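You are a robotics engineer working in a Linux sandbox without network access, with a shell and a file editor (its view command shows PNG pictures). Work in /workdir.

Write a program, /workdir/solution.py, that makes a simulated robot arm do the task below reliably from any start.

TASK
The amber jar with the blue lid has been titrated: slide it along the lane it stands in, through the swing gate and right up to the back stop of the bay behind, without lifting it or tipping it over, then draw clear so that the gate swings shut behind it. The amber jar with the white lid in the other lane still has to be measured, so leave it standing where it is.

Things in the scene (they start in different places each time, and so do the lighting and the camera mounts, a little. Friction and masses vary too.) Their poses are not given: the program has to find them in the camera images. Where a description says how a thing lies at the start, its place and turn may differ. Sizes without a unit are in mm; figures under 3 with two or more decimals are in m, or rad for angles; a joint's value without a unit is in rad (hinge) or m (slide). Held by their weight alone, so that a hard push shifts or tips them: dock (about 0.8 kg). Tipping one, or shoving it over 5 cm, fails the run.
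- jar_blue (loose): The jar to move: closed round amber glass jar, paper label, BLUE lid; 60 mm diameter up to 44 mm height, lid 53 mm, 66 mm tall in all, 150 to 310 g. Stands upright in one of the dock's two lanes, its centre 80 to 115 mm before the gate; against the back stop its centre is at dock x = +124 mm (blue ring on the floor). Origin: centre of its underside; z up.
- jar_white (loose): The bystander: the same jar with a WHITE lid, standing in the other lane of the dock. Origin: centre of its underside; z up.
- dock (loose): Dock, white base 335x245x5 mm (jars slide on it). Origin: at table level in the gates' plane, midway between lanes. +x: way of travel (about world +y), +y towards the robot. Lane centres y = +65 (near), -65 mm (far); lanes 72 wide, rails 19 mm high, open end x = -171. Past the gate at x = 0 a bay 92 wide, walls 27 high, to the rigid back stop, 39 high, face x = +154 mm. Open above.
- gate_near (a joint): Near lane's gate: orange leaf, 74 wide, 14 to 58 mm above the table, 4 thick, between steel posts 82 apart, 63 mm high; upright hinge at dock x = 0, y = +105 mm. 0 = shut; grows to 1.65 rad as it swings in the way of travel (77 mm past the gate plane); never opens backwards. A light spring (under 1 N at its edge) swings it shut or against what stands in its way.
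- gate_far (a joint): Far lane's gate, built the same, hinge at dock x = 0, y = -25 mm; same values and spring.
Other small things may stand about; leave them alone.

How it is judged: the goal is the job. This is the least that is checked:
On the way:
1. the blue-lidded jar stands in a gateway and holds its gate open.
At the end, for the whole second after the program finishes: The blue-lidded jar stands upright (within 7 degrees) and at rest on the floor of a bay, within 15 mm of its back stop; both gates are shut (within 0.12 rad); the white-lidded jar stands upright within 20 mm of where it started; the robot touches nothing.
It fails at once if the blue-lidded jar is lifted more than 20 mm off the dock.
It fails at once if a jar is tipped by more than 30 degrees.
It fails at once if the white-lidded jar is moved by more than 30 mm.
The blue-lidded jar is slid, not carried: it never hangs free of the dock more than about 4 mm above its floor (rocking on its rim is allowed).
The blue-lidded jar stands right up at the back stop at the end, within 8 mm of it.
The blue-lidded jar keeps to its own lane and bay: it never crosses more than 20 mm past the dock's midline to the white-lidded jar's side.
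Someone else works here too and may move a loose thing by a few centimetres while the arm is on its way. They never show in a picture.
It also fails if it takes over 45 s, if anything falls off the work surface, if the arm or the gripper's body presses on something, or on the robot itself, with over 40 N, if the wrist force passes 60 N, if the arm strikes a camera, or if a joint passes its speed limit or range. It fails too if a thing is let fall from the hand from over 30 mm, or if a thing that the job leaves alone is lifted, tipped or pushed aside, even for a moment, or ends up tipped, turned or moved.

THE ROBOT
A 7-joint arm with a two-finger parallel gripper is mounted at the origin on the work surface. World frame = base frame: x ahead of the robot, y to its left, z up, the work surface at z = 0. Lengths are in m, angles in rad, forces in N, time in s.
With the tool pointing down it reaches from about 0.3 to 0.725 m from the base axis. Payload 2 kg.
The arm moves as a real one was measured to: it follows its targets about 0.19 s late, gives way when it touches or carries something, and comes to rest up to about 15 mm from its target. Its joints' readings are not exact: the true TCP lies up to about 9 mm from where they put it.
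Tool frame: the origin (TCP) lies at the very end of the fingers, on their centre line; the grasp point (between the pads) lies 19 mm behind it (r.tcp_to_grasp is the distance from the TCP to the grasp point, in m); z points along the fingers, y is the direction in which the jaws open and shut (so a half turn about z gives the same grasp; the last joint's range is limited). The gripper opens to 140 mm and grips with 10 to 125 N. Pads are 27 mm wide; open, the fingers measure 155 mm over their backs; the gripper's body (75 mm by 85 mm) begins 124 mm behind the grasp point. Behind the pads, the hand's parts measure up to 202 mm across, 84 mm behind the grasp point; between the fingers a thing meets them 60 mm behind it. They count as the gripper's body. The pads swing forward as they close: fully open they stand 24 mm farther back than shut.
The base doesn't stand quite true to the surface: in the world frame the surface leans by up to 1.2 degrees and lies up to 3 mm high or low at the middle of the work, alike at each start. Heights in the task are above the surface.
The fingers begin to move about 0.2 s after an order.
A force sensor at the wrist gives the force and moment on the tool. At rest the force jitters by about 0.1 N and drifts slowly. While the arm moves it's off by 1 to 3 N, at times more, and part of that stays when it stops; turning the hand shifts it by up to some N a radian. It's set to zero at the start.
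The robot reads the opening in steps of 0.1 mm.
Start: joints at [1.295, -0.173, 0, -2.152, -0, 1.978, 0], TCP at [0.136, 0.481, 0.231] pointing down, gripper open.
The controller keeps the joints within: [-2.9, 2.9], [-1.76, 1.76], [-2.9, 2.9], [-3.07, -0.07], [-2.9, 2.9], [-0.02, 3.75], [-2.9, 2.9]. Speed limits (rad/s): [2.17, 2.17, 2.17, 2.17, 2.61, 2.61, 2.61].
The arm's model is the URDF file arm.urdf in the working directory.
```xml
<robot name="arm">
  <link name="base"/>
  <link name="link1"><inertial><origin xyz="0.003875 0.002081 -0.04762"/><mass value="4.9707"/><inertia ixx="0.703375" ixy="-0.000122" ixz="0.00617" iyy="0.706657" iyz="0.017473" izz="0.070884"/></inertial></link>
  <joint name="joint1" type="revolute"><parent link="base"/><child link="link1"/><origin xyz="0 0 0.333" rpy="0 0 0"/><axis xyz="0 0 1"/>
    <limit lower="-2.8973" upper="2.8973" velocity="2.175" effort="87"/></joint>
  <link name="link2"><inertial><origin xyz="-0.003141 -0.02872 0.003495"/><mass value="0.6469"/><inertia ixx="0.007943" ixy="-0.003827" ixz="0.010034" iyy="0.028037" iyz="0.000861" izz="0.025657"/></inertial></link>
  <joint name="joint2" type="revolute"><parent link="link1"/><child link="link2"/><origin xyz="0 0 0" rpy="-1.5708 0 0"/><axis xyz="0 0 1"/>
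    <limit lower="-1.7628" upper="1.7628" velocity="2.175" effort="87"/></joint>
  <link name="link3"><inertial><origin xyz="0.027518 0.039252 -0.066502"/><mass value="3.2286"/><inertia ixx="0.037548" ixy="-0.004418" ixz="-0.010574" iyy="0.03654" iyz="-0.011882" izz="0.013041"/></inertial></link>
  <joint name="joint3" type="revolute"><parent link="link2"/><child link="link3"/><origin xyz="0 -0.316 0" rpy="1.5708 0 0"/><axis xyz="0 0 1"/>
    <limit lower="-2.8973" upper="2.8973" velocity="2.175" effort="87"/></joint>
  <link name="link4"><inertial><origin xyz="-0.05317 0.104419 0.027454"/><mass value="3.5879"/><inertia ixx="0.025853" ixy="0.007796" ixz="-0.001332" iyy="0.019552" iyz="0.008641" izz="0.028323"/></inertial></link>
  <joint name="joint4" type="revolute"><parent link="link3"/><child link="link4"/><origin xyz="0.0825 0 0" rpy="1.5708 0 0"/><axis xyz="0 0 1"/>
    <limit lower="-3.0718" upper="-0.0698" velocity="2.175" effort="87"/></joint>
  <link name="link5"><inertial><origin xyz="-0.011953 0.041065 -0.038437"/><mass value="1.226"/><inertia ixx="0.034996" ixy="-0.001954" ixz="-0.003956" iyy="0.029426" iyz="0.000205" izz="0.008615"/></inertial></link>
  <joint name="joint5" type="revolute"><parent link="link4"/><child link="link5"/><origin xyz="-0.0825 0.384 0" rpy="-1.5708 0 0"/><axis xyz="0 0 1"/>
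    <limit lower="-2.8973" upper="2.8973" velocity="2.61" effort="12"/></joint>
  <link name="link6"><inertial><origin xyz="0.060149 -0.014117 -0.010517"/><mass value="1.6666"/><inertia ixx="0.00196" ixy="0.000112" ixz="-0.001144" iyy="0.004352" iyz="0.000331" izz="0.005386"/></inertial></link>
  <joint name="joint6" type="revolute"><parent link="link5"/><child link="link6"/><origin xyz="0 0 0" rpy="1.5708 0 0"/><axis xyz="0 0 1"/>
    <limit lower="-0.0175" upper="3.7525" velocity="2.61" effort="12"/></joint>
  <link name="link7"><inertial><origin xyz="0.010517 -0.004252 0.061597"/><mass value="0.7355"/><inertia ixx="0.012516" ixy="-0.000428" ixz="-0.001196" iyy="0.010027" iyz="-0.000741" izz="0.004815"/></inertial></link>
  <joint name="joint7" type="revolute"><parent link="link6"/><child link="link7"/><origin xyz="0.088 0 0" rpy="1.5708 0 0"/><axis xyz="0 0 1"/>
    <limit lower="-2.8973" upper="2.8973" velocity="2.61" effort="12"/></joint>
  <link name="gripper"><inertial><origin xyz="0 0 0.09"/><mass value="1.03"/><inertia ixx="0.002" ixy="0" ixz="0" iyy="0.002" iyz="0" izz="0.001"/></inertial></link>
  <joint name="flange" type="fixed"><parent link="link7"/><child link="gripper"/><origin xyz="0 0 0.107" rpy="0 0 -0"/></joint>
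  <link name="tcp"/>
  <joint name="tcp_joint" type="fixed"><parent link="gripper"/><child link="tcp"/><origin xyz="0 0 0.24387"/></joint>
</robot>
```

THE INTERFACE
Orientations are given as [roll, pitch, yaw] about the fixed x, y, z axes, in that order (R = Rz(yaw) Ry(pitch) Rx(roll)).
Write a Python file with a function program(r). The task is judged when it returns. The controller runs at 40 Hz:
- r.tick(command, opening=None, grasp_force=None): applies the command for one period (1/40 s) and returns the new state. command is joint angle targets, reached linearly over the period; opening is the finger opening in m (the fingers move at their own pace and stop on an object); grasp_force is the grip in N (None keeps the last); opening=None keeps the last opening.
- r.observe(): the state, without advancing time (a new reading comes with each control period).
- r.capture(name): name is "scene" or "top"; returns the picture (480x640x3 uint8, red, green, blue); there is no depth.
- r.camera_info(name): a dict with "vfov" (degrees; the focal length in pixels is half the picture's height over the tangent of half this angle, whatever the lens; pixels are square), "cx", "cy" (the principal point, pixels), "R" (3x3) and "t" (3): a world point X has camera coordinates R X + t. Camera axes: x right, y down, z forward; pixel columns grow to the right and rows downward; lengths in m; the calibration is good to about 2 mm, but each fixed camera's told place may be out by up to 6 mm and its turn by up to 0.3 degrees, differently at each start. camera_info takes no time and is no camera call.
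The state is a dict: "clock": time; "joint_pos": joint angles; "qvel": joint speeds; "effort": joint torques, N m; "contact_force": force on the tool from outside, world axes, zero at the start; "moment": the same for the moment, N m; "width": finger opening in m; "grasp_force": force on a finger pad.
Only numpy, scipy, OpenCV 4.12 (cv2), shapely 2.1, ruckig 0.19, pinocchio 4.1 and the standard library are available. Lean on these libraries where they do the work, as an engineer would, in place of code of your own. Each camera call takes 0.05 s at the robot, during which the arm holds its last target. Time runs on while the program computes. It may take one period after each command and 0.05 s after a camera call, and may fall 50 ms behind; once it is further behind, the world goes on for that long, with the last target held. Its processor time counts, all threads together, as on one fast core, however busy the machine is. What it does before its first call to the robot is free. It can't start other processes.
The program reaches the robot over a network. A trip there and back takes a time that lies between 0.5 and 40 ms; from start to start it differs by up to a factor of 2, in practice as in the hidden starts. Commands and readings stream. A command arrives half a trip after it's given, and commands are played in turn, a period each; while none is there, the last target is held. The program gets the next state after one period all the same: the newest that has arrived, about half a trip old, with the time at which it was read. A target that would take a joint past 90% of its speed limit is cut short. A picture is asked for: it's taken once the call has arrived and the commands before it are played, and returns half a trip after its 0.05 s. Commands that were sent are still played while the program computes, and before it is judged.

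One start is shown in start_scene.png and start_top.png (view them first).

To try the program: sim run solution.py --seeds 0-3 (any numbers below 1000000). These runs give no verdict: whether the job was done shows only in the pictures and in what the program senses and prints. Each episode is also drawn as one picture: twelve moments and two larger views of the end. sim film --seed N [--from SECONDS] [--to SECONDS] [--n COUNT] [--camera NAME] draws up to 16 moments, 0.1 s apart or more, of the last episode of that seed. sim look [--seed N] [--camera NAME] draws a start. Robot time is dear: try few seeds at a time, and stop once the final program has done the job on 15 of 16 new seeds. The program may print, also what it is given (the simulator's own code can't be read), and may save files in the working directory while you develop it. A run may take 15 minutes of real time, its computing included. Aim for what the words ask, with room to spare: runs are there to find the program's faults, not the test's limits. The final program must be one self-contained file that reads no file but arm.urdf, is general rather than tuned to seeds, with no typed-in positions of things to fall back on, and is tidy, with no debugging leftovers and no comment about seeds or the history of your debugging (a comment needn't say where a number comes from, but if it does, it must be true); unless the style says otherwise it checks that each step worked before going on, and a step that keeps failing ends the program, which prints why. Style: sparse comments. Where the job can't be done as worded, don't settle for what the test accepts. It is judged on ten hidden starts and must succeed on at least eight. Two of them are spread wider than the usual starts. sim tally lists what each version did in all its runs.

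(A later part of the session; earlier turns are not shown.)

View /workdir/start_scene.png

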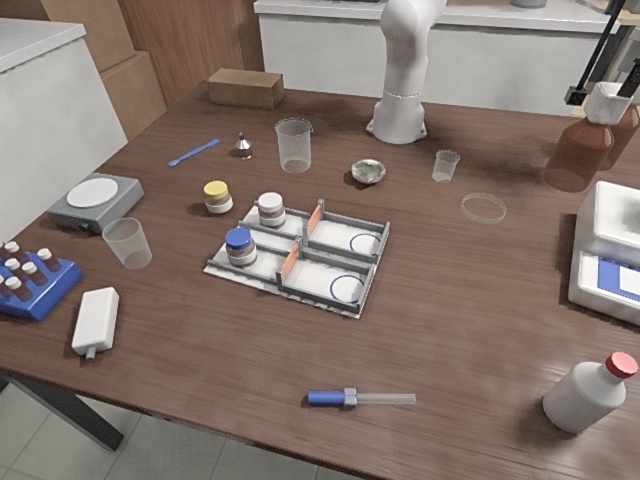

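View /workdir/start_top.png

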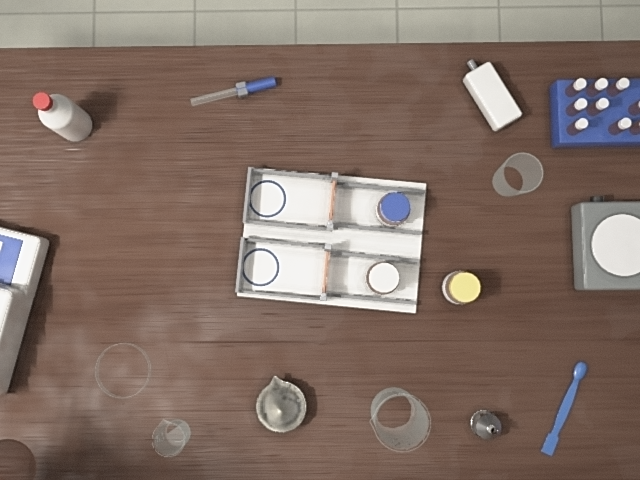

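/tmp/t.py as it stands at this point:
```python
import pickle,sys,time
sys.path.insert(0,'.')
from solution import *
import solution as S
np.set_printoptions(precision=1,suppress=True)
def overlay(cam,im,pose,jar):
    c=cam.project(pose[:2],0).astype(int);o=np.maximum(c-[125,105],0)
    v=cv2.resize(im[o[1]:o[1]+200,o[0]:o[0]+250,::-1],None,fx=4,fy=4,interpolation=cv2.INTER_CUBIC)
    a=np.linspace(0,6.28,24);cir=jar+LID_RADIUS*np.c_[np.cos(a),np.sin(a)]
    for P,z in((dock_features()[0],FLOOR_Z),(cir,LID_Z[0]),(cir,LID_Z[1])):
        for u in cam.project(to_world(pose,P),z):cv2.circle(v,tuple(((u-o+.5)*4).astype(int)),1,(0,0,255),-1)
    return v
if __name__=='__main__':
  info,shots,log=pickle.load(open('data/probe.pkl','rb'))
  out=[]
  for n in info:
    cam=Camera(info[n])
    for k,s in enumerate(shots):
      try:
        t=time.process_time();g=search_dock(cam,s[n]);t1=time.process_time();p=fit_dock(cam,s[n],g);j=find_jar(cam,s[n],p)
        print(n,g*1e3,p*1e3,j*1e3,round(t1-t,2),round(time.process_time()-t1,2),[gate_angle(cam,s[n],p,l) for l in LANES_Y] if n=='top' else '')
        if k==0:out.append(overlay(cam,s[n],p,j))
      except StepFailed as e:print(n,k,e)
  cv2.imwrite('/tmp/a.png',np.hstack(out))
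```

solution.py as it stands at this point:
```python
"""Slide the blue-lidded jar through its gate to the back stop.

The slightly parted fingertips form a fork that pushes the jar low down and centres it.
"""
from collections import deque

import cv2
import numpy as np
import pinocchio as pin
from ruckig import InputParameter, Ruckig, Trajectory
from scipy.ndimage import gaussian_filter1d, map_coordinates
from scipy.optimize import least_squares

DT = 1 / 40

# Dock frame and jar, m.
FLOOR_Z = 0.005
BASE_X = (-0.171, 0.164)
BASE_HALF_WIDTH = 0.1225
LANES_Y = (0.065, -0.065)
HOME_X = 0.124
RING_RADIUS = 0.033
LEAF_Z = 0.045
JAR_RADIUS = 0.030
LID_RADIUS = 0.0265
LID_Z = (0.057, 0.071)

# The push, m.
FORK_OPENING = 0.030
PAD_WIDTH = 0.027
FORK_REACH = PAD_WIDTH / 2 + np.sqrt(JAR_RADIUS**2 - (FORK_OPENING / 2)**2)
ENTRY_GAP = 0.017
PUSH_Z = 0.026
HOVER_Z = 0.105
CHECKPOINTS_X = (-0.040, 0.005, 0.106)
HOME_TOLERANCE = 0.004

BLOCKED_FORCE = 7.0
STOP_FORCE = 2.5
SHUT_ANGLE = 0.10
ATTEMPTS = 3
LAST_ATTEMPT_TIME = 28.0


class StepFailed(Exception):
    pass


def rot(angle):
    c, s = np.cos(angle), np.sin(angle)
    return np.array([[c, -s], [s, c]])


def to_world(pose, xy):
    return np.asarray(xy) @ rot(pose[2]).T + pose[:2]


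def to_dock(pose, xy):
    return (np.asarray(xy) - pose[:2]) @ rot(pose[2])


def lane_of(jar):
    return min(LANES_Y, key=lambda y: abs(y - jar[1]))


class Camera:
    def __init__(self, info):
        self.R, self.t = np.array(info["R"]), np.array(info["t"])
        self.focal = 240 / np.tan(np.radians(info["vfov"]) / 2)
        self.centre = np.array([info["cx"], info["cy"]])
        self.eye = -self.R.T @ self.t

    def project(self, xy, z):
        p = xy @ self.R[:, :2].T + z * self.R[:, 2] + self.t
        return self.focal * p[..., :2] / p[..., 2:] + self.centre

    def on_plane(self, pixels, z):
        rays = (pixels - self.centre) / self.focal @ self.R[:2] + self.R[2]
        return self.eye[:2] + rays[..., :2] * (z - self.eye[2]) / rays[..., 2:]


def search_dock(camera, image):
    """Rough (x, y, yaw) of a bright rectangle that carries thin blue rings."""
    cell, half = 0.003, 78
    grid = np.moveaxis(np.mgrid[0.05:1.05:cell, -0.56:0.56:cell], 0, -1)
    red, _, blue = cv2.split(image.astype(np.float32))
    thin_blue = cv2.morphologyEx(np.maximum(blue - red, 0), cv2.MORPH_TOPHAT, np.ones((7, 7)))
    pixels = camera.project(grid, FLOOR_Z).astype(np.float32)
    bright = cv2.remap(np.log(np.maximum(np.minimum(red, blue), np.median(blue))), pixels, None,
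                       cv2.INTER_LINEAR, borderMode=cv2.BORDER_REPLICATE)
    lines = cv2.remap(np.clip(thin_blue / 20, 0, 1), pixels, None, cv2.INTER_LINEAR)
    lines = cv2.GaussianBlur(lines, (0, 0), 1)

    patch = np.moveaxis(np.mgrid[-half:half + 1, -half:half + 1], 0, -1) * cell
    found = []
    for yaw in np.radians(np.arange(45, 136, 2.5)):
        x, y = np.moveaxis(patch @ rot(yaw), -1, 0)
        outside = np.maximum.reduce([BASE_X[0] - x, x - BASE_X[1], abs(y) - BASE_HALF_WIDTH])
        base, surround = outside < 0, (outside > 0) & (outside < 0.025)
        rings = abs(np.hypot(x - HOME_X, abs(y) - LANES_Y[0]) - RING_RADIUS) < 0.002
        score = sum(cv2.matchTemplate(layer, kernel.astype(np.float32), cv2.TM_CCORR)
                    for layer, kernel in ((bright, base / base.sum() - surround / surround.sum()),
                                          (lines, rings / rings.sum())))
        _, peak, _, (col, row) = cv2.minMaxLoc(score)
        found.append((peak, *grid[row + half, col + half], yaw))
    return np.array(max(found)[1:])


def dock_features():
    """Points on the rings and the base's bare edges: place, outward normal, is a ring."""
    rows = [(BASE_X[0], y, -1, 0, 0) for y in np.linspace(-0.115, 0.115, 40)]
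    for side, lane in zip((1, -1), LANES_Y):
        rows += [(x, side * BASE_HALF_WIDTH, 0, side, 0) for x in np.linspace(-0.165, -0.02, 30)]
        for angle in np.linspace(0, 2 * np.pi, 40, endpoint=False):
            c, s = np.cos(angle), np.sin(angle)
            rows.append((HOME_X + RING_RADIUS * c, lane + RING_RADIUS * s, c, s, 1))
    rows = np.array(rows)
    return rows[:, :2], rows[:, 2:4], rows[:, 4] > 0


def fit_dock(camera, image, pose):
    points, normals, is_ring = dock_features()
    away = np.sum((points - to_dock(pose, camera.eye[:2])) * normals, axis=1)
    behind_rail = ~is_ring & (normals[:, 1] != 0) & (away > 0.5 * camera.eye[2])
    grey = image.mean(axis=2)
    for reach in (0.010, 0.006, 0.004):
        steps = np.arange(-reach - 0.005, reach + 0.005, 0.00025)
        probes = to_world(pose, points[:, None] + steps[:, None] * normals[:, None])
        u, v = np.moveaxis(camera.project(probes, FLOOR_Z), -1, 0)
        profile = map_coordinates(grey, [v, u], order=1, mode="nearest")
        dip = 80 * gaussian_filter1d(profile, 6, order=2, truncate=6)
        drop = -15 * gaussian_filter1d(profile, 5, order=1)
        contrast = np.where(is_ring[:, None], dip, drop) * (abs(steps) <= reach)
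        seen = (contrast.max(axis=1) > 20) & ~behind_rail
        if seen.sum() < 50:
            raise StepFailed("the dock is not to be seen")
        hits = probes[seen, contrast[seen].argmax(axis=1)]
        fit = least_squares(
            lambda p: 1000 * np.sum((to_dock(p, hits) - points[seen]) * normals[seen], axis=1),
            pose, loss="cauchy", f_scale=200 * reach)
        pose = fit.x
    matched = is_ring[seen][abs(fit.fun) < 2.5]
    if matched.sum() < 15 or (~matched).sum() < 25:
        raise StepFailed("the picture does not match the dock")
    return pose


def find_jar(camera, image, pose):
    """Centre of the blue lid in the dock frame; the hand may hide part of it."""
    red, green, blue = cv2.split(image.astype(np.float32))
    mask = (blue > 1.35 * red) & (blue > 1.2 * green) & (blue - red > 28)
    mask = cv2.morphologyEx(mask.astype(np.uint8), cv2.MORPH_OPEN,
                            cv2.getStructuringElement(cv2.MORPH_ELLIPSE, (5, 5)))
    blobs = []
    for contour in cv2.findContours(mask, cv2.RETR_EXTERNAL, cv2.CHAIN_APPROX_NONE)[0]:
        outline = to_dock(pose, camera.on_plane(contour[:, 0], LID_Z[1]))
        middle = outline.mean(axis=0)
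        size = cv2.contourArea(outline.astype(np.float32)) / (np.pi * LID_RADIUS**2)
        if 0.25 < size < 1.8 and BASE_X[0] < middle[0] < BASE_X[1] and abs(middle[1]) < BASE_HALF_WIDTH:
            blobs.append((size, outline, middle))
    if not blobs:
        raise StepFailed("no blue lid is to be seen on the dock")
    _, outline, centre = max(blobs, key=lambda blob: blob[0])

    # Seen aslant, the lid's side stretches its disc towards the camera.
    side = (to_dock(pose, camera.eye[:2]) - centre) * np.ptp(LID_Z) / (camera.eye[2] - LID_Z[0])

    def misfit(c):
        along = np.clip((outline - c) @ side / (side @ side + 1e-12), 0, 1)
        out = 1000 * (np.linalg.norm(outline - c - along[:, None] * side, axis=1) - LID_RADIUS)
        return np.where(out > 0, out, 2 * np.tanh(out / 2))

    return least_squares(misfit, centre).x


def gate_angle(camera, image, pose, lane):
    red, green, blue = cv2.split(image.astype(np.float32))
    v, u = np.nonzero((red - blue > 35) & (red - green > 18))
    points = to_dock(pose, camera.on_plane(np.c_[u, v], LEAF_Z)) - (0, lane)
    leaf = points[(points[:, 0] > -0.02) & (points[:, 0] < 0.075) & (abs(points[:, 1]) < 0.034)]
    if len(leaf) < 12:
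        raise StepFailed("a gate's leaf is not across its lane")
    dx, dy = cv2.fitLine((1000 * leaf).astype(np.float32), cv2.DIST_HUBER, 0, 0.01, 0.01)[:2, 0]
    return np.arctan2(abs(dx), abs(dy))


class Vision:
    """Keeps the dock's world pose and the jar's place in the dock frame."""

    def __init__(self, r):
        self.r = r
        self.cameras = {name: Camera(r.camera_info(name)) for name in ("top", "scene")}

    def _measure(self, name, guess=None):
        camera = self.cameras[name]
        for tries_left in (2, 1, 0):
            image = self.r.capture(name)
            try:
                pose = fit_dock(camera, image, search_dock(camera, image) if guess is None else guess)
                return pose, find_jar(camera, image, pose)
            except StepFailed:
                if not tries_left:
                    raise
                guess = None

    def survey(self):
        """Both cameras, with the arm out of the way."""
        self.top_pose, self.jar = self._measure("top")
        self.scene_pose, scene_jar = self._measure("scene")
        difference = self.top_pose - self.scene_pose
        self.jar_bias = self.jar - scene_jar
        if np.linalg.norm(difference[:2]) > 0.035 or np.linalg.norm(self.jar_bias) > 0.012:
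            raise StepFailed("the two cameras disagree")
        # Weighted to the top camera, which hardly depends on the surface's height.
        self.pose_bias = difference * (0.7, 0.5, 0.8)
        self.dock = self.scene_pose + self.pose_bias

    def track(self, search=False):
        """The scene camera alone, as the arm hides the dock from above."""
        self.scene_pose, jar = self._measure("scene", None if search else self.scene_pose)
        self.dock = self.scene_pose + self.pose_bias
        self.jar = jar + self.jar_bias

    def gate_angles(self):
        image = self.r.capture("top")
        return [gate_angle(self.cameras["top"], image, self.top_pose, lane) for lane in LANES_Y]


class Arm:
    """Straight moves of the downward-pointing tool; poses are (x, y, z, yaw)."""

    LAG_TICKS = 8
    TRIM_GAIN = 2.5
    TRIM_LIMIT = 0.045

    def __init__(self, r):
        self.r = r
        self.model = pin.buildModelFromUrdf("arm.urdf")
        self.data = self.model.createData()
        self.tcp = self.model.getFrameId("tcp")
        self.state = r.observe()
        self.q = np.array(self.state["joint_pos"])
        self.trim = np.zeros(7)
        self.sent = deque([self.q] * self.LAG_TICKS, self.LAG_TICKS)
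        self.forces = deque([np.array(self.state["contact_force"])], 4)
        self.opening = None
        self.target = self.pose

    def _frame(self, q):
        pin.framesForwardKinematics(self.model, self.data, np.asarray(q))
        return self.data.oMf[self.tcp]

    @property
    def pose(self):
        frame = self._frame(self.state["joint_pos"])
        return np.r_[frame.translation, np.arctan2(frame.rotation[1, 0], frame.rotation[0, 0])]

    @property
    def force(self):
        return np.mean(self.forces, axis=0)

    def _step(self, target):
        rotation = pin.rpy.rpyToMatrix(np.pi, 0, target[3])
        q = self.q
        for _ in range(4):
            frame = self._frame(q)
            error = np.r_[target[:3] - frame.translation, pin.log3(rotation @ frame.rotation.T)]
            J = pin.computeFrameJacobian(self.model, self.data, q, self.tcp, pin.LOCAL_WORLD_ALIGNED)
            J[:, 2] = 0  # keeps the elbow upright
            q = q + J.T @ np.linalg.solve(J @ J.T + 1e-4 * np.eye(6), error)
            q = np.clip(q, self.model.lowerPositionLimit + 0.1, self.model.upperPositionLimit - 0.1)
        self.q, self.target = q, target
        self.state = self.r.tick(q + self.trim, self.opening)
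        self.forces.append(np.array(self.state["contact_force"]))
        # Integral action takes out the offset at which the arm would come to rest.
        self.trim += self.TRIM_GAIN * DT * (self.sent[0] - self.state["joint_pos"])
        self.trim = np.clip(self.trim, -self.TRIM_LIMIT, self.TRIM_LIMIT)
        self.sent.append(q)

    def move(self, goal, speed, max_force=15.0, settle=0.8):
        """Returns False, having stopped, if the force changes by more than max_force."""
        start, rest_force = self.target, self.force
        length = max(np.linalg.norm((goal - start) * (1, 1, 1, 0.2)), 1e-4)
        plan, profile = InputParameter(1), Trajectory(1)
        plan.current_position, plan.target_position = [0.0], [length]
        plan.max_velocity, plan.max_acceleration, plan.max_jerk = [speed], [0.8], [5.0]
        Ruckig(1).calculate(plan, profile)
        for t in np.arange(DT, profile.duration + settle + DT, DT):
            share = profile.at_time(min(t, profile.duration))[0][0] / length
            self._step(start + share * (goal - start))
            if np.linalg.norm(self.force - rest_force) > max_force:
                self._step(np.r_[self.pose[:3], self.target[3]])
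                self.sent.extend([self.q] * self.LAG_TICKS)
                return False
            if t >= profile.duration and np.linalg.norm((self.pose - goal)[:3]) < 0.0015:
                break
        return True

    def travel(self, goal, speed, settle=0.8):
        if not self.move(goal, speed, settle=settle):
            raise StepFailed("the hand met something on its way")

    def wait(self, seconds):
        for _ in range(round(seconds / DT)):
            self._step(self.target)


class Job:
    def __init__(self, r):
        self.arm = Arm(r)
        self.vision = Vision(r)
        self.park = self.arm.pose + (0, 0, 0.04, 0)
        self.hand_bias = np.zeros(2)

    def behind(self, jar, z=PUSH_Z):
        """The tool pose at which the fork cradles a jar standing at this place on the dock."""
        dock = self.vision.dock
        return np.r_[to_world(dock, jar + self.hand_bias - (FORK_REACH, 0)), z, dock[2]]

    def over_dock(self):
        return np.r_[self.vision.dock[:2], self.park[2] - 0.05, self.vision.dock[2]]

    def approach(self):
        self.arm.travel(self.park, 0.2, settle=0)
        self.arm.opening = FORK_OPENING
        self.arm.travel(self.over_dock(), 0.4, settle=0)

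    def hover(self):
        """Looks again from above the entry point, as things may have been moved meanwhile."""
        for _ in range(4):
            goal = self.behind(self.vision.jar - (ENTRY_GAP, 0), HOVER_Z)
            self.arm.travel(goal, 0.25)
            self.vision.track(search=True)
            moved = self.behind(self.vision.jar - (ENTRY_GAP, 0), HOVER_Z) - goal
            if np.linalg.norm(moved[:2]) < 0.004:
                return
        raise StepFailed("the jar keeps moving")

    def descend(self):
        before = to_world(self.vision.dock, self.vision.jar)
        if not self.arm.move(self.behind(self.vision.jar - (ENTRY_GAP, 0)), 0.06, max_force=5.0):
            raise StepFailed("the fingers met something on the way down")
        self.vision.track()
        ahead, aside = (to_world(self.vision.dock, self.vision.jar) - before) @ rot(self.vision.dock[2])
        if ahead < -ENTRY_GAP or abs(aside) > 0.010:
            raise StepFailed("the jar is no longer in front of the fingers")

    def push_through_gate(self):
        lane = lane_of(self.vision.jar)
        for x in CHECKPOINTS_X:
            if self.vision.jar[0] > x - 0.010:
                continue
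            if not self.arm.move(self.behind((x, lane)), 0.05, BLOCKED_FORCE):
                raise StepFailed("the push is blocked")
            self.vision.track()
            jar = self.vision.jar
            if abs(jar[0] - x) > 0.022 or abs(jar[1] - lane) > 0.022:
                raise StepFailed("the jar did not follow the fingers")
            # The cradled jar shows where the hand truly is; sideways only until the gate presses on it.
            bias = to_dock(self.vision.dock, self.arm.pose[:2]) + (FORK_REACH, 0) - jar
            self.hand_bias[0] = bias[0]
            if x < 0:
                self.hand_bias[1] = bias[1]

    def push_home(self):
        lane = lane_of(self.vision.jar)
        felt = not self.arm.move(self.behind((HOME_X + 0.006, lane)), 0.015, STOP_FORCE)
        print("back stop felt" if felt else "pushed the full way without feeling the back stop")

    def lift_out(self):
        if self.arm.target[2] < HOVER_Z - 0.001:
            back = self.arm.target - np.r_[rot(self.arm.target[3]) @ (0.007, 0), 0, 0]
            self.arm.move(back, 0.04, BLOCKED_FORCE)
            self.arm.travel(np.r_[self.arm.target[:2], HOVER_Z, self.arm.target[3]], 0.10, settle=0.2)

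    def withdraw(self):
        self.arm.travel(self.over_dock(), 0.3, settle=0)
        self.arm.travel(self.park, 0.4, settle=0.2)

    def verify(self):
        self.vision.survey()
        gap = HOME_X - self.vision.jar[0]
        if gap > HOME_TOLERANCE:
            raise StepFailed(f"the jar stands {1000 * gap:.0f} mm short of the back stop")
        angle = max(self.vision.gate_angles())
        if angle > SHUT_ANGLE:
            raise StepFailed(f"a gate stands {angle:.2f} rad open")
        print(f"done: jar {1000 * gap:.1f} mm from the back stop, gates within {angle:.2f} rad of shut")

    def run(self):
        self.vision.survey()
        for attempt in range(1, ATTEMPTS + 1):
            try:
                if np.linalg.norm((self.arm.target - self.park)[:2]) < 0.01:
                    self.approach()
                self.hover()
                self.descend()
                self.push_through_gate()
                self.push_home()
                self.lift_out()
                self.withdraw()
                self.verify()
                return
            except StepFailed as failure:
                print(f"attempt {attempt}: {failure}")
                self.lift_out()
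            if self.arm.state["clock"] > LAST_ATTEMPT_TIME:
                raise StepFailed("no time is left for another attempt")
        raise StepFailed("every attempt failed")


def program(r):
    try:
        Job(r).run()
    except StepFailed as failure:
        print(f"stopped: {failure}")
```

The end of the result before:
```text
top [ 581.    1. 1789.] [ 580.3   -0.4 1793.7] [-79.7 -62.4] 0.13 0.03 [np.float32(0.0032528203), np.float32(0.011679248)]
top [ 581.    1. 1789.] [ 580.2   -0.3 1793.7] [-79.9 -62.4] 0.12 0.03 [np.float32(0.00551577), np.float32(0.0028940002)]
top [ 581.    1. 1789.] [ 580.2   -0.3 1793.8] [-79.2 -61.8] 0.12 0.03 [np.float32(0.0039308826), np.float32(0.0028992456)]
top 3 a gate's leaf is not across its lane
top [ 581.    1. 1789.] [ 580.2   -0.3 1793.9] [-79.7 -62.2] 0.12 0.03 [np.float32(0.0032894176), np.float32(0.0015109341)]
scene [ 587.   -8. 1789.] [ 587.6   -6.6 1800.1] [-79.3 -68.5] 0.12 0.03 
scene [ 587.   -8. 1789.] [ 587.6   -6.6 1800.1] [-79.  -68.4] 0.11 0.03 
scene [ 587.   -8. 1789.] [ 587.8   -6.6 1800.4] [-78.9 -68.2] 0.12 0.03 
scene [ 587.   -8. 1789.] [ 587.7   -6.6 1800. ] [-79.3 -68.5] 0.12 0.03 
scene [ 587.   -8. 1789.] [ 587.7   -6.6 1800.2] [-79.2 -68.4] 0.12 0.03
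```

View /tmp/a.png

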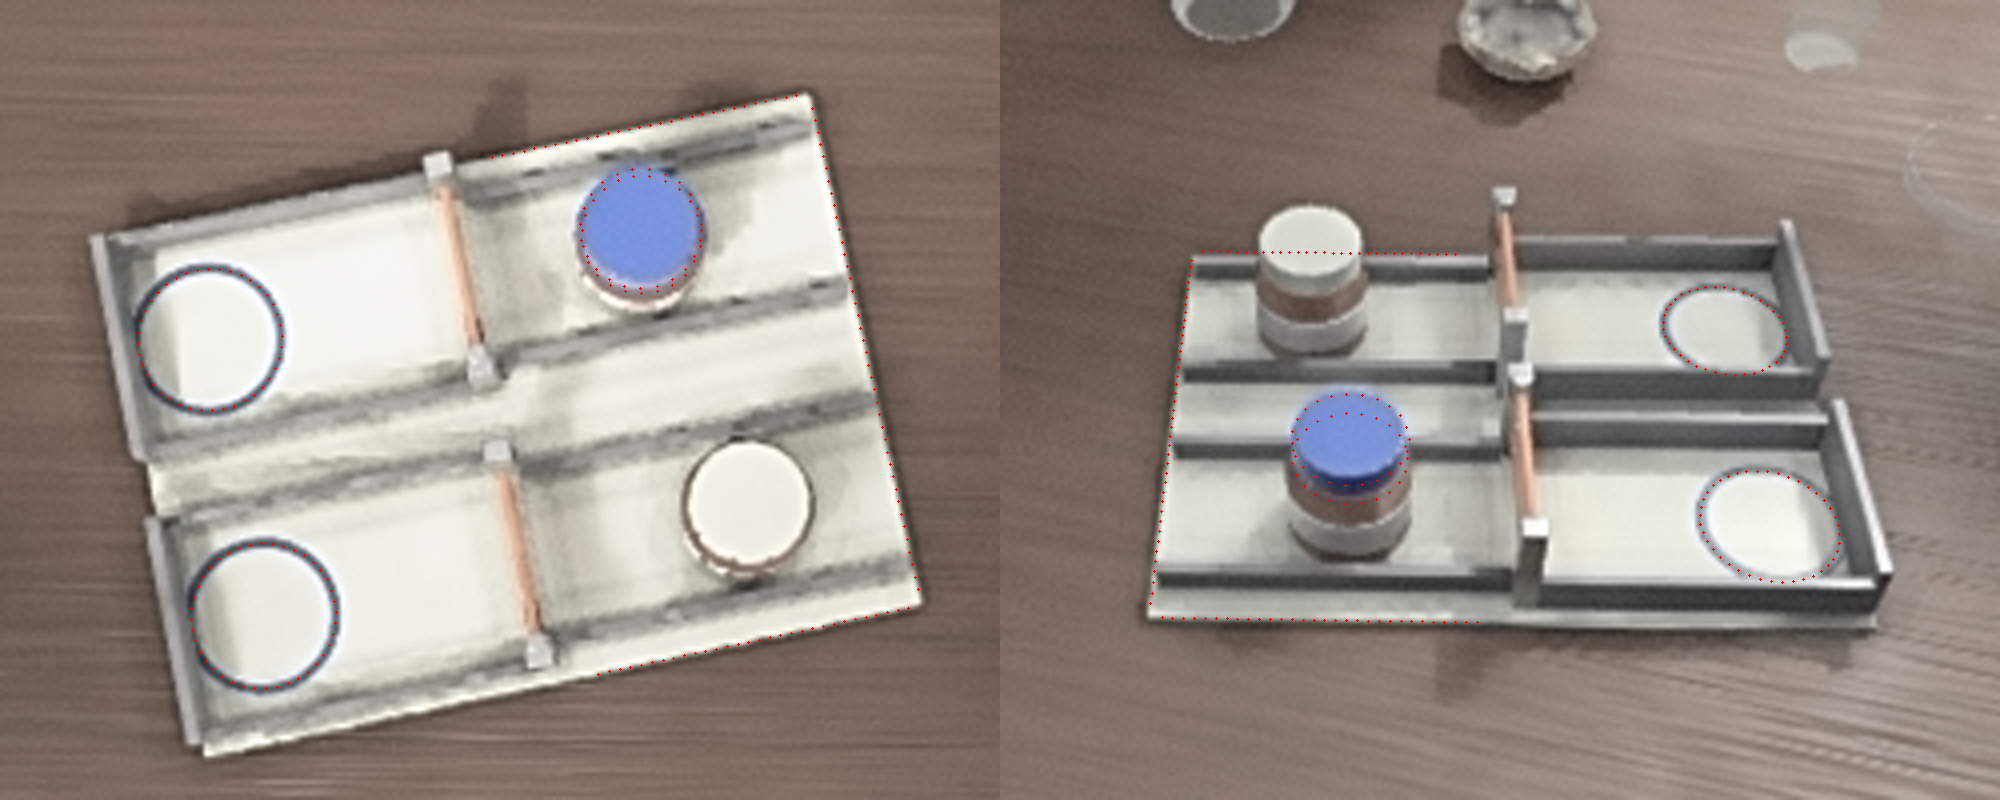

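```bash
cd /workdir; cat > /tmp/t2.py <<'E'
import pickle,sys,time
sys.path.insert(0,'.')
from solution import *
np.set_printoptions(precision=1,suppress=True,linewidth=200)
info,shots,log=pickle.load(open('data/probe.pkl','rb'))
out=[]
for n in info:
    cam=Camera(info[n]);im=shots[0][n];p=fit_dock(cam,im,search_dock(cam,im));j=find_jar(cam,im,p)
    P,N,R=dock_features();st=np.arange(-.012,.012,.00025)
    u,v=np.moveaxis(cam.project(to_world(p,P[:,None]+st[:,None]*N[:,None]),FLOOR_Z),-1,0)
    pr=map_coordinates(im.mean(2),[v,u],order=1)
    c=np.where(R[:,None],80*gaussian_filter1d(pr,6,order=2,truncate=6),-15*gaussian_filter1d(pr,5,order=1))*(abs(st)<.007)
    for a,b in((0,40),(40,70),(70,110),(110,140),(140,180)):print(n,a,st[c.argmax(1)][a:b:2]*1e3,np.median(c.max(1)[a:b]).round())
    o=cam.project(to_world(p,j),.02).astype(int)-45
    V=cv2.resize(im[o[1]:o[1]+90,o[0]:o[0]+100,::-1],None,fx=10,fy=10,interpolation=cv2.INTER_CUBIC)
    a=np.linspace(0,6.28,40);C=np.c_[np.cos(a),np.sin(a)];X=np.linspace(-.171,0,40)
    for Q,z,col in[(P,.005,(0,0,255)),(P,0,(0,255,0)),(j+C*.0265,.071,(0,0,255)),(j+C*.0265,.057,(0,255,255)),(j+C*.03,.005,(0,255,0))]+[(np.c_[X,X*0+y],z,(255,0,255)) for y in(-.029,-.101) for z in(.005,.019)]+[(np.array([[0,-.024],[0,-.106]]),.063,(0,0,255))]:
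        for u in cam.project(to_world(p,Q),z):cv2.circle(V,tuple(((u-o+.5)*10).astype(int)),2,col,-1)
    out.append(V)
cv2.imwrite('/tmp/a.png',np.hstack(out))
E
python3 /tmp/t2.py
```

View /tmp/a.png

```text
top 0 [0.  0.3 0.3 0.3 0.3 0.3 0.3 0.5 0.3 0.  0.3 0.  0.5 0.3 0.3 0.3 0.5 0.  0.  0.3] 143.0
top 40 [-0.2 -0.2 -0.2 -0.2  0.3 -0.5  0.3 -0.7  0.3 -0.2  0.   0.  -0.5  0.  -0.2] 148.0
top 70 [-0.5  0.3  0.8  0.8  0.3  0.5  0.3  0.3  0.3  0.   0.3  0.3  0.   0.   0.3  0.5  0.5  0.8  1.   0.3] 91.0
top 110 [-0.2 -0.2 -0.2  0.   0.   0.  -0.2 -0.5 -0.2 -0.2 -0.5 -0.2 -0.2 -0.2 -0.2] 136.0
top 140 [-0.2  0.8  1.   0.5  0.5  0.   0.  -0.2 -0.5 -0.5 -0.5 -0.5 -0.2  0.3  0.5  0.8  1.   1.3  1.5  1. ] 91.0
scene 0 [ 1.5  1.3  0.3  0.8  0.5  0.5  0.5  0.3  1.3  0.   0.5  0.   1.  -0.2  0.  -0.2 -0.2 -0.5  0.3 -0.2] 103.0
scene 40 [ -3.5  -3.2  -3.   -3.    3.5  -6.5   4.   -7.   -3.7 -12.   -1.7  -1.5  -1.5  -1.5  -1.2] 50.0
scene 70 [ 0.8  1.5  0.8  1.5  0.   0.8 -0.5 -0.2 -0.2  0.   0.3  0.   0.   0.   1.   0.5  3.  -0.5  1.   0.8] 30.0
scene 110 [ 0.   0.5  0.5  0.8  0.5  0.3  0.3  0.   0.3  0.3 -0.2 -0.2  0.  -0.2  0. ] 103.0
scene 140 [1.3 3.5 2.3 2.5 2.  0.8 1.5 1.3 0.5 0.8 0.8 0.  0.  0.3 6.5 4.8 6.5 1.5 2.  3.8] 40.0
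```

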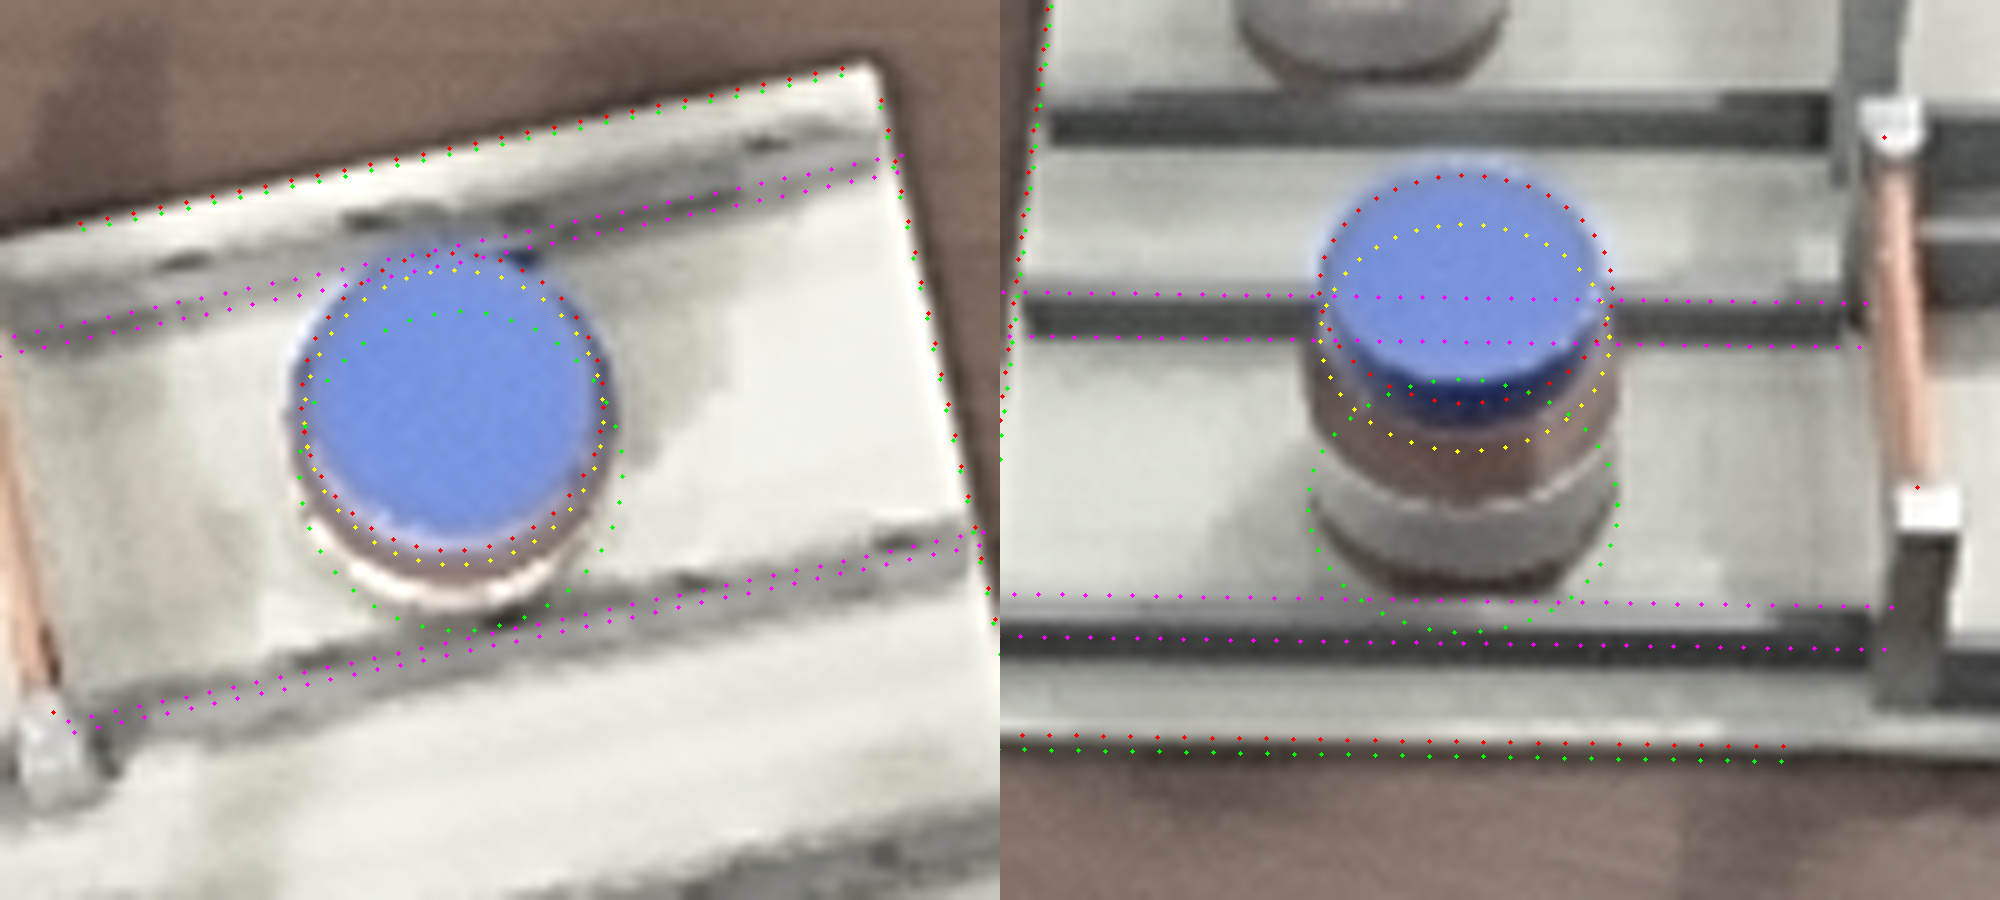

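```bash
cd /workdir; python3 - <<'E'
s=open('solution.py').read()
a=s.index('def find_jar');b=s.index('def gate_angle')
s=s[:a]+'''def find_jar(camera, image, pose):
    """Centre of the blue lid in the dock frame; the hand may hide part of it."""
    cell = 0.001
    grid = np.moveaxis(np.mgrid[-0.21:0.19:cell, -0.14:0.14:cell], 0, -1)
    red, green, blue = cv2.split(image.astype(np.float32))
    pixels = camera.project(to_world(pose, grid), LID_Z[1]).astype(np.float32)
    chroma = cv2.remap(blue - (red + green) / 2, pixels, None, cv2.INTER_LINEAR)
    chroma = cv2.morphologyEx(chroma, cv2.MORPH_OPEN,
                              cv2.getStructuringElement(cv2.MORPH_ELLIPSE, (13, 13)))
    _, peak, _, (col, row) = cv2.minMaxLoc(cv2.blur(chroma, (25, 25)))
    _, labels = cv2.connectedComponents((chroma > 0.35 * peak).astype(np.uint8))
    lid = (labels == labels[row, col]).astype(np.uint8)
    if peak < 25 or not 0.3 < lid.sum() * cell**2 / (np.pi * LID_RADIUS**2) < 2.0:
        raise StepFailed("no blue lid is to be seen on the dock")
    cols, rows = cv2.findContours(lid, cv2.RETR_EXTERNAL, cv2.CHAIN_APPROX_NONE)[0][0][:, 0].T
    outline, centre = grid[rows, cols], grid[lid > 0].mean(axis=0)

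    # Seen aslant, the lid's side stretches its disc towards the camera.
    side = (to_dock(pose, camera.eye[:2]) - centre) * np.ptp(LID_Z) / (camera.eye[2] - LID_Z[0])

    def misfit(p):
        offsets = outline - p[:2]
        along = np.clip(offsets @ side / (side @ side + 1e-12), 0, 1)
        return 1000 * (np.linalg.norm(offsets - along[:, None] * side, axis=1) - p[2])

    bounds = ([-1, -1, LID_RADIUS - 0.0005], [1, 1, LID_RADIUS + 0.002])
    return least_squares(misfit, [*(centre - side / 2), LID_RADIUS], bounds=bounds, loss="cauchy").x[:2]


'''+s[b:]
s=s.replace("RING_RADIUS = 0.033","RING_RADIUS = 0.0335")
open('solution.py','w').write(s)
E
python3 /tmp/t.py; python3 /tmp/t2.py >/dev/null
cat > hooks.py <<'E'

import pickle, time
_program=program
class Spy:
    def __init__(s,r): s.r=r;s.log=[];s.shots=[]
    def __getattr__(s,n): return getattr(s.r,n)
    def tick(s,*a):
        st=s.r.tick(*a);s.log.append((st,_J[0].arm.target.copy(),_J[0].arm.trim.copy(),_PH[0]));return st
    def capture(s,n):
        im=s.r.capture(n);s.shots.append((n,im,s.r.observe(),_PH[0]));return im
_J=[None];_PH=['']
np.set_printoptions(precision=1,suppress=True,linewidth=200)
def _wrap(c,n):
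    f=getattr(c,n)
    def g(self,*a,**k):
        if c is Job:_J[0]=self;_PH[0]=n
        o=f(self,*a,**k);j=_J[0];v=j.vision
        if c is Vision or n=='push_home':print(f"{j.arm.state['clock']:.1f}",_PH[0],n,'dock',v.dock*1e3,'jar',v.jar*1e3,'cradle',(to_dock(v.dock,j.arm.pose[:2])+(FORK_REACH,0))*1e3,'z%.1f'%(j.arm.pose[2]*1e3),'F',j.arm.force,*(('diff',(v.top_pose-v.scene_pose)*1e3,v.jar_bias*1e3) if n=='survey' else ()))
        return o
    setattr(c,n,g)
for n in 'run approach hover descend push_through_gate push_home lift_out withdraw verify'.split():_wrap(Job,n)
for n in('survey','track'):_wrap(Vision,n)
def program(r):
    s=Spy(r)
    try:_program(s)
    finally:
        info={n:r.camera_info(n) for n in('top','scene')};name='data/run_%d.pkl'%(info['top']['cx']*1000)
        print(name);pickle.dump((info,s.shots,s.log),open(name,'wb'))
E
cat solution.py hooks.py > dev.py; sim run dev.py --seeds 0-1
```

View /tmp/a.png

```text
top [ 581.    1. 1789.] [ 580.3   -0.3 1793.3] [-79.9 -65.1] 0.13 0.04 [np.float32(0.0028395215), np.float32(0.011265949)]
top [ 581.    1. 1789.] [ 580.2   -0.3 1793.2] [-79.7 -65. ] 0.12 0.04 [np.float32(0.0050537144), np.float32(0.002431945)]
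top [ 581.    1. 1789.] [ 580.2   -0.2 1793.4] [-79.7 -64.9] 0.13 0.04 [np.float32(0.0035353464), np.float32(0.0032946628)]
top 3 a gate's leaf is not across its lane
top [ 581.    1. 1789.] [ 580.2   -0.2 1793.4] [-79.7 -64.8] 0.12 0.04 [np.float32(0.0028464359), np.float32(0.0010678332)]
scene [ 587.   -5. 1789.] [ 587.5   -6.5 1800.6] [-80.2 -58.6] 0.11 0.04 
scene [ 587.   -8. 1789.] [ 587.5   -6.4 1801.5] [-80.4 -58.6] 0.12 0.04 
scene [ 587.   -8. 1789.] [ 587.6   -6.4 1801.7] [-80.3 -59.1] 0.12 0.04 
scene [ 587.   -8. 1789.] [ 587.5   -6.5 1801.3] [-80.1 -58.5] 0.12 0.04 
scene [ 587.   -8. 1789.] [ 587.5   -6.4 1801.8] [-80.4 -59.1] 0.13 0.05 
seed 0: ran (23.57 s, 0.78 s of it while the program computed)
  peaks (forces smoothed over 0.04 s; joint_speed as a share of its limit): {'wrist_N': 4.32, 'joint_speed': 0.46}
  printed:
    0.0 run survey dock [ 589.7  -77.5 1327.6] jar [-95.  -63.7] cradle [471.8 574.8] z230.7 F [0. 0. 0.] diff [  5.1   3.3 -23.6] [ 4.8 -9. ]
    5.6 hover track dock [ 589.6  -77.5 1327.6] jar [-94.8 -64.2] cradle [-112.   -70.4] z106.7 F [-0.3  0.2 -0.1]
    7.5 descend track dock [ 589.7  -77.1 1327.7] jar [-94.8 -65.5] cradle [-112.4  -64. ] z27.1 F [-0.1  0.5 -0.4]
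    9.4 push_through_gate track dock [ 589.7  -77.9 1329.7] jar [-36.2 -60.5] cradle [-39.4 -64.9] z24.6 F [ 0.3 -0.3 -0.1]
    11.3 push_through_gate track dock [ 589.6  -77.5 1329.4] jar [  6.8 -71.5] cradle [  2.6 -70.3] z28.3 F [-0.1 -1.  -0.6]
    13.7 push_through_gate track dock [ 589.5  -76.9 1327.1] jar [103.7 -63. ] cradle [100.3 -68.7] z25.3 F [-0.1 -1.   0.9]
    pushed the full way without feeling the back stop
    15.6 push_home push_home dock [ 589.5  -76.9 1327.1] jar [103.7 -63. ] cradle [125.3 -69.3] z25.7 F [ 0.3 -1.1 -0.1]
    21.8 verify survey dock [ 589.   -78.2 1327.7] jar [128.5 -62.6] cradle [473.2 571.4] z258.8 F [ 0.1  1.1 -0.5] diff [  4.6   2.2 -19.6] [ 4.  -8.5]
    done: jar -4.5 mm from the back stop, gates within 0.00 rad of shut
    data/run_304606.pkl
seed 1: ran (21.89 s, 0.72 s of it while the program computed)
  peaks (forces smoothed over 0.04 s; joint_speed as a share of its limit): {'wrist_N': 2.76, 'joint_speed': 0.47}
  printed:
    0.0 run survey dock [ 582.4   -3.4 1794.8] jar [-79.9 -65.1] cradle [610.5 327.7] z230.7 F [0. 0. 0.] diff [-7.2  6.2 -7.6] [ 0.4 -6.5]
    5.5 hover track dock [ 582.5   -3.5 1795.3] jar [-79.5 -64.9] cradle [-100.   -74.7] z104.2 F [ 0.4  0.5 -0.1]
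    7.3 descend track dock [ 582.5   -3.4 1795.5] jar [-79.  -65.1] cradle [-96.4 -64.3] z27.3 F [ 0.4  0.5 -0.6]
    8.8 push_through_gate track dock [ 582.6   -3.3 1795.5] jar [-31.7 -60.3] cradle [-41.4 -64.3] z25.6 F [ 1.1  0.5 -0.8]
    10.2 push_through_gate track dock [ 582.7   -3.4 1795.3] jar [ 10.1 -67.6] cradle [ -3.7 -69.7] z26.8 F [ 1.8 -0.3  0.7]
    12.5 push_through_gate track dock [ 582.9   -3.6 1791.4] jar [107.  -83.1] cradle [ 91.5 -68.1] z25.8 F [ 0.9 -0.1  0.3]
    pushed the full way without feeling the back stop
    14.2 push_home push_home dock [ 582.9   -3.6 1791.4] jar [107.  -83.1] cradle [113.2 -68.9] z26.2 F [ 1.2 -0.1  0.5]
    20.1 verify survey dock [ 582.5   -3.5 1794.4] jar [126.8 -81.3] cradle [609.9 324.7] z262.0 F [-0.4  0.7 -0.4] diff [-7.4  6.2 -5.7] [ 2.3 -4.5]
    done: jar -2.8 mm from the back stop, gates within 0.01 rad of shut
    data/run_304606.pkl
seed 0 drawn, picture: /workdir/pics/film_3_0.png
seed 1 drawn, picture: /workdir/pics/film_3_1.png
2 run
```

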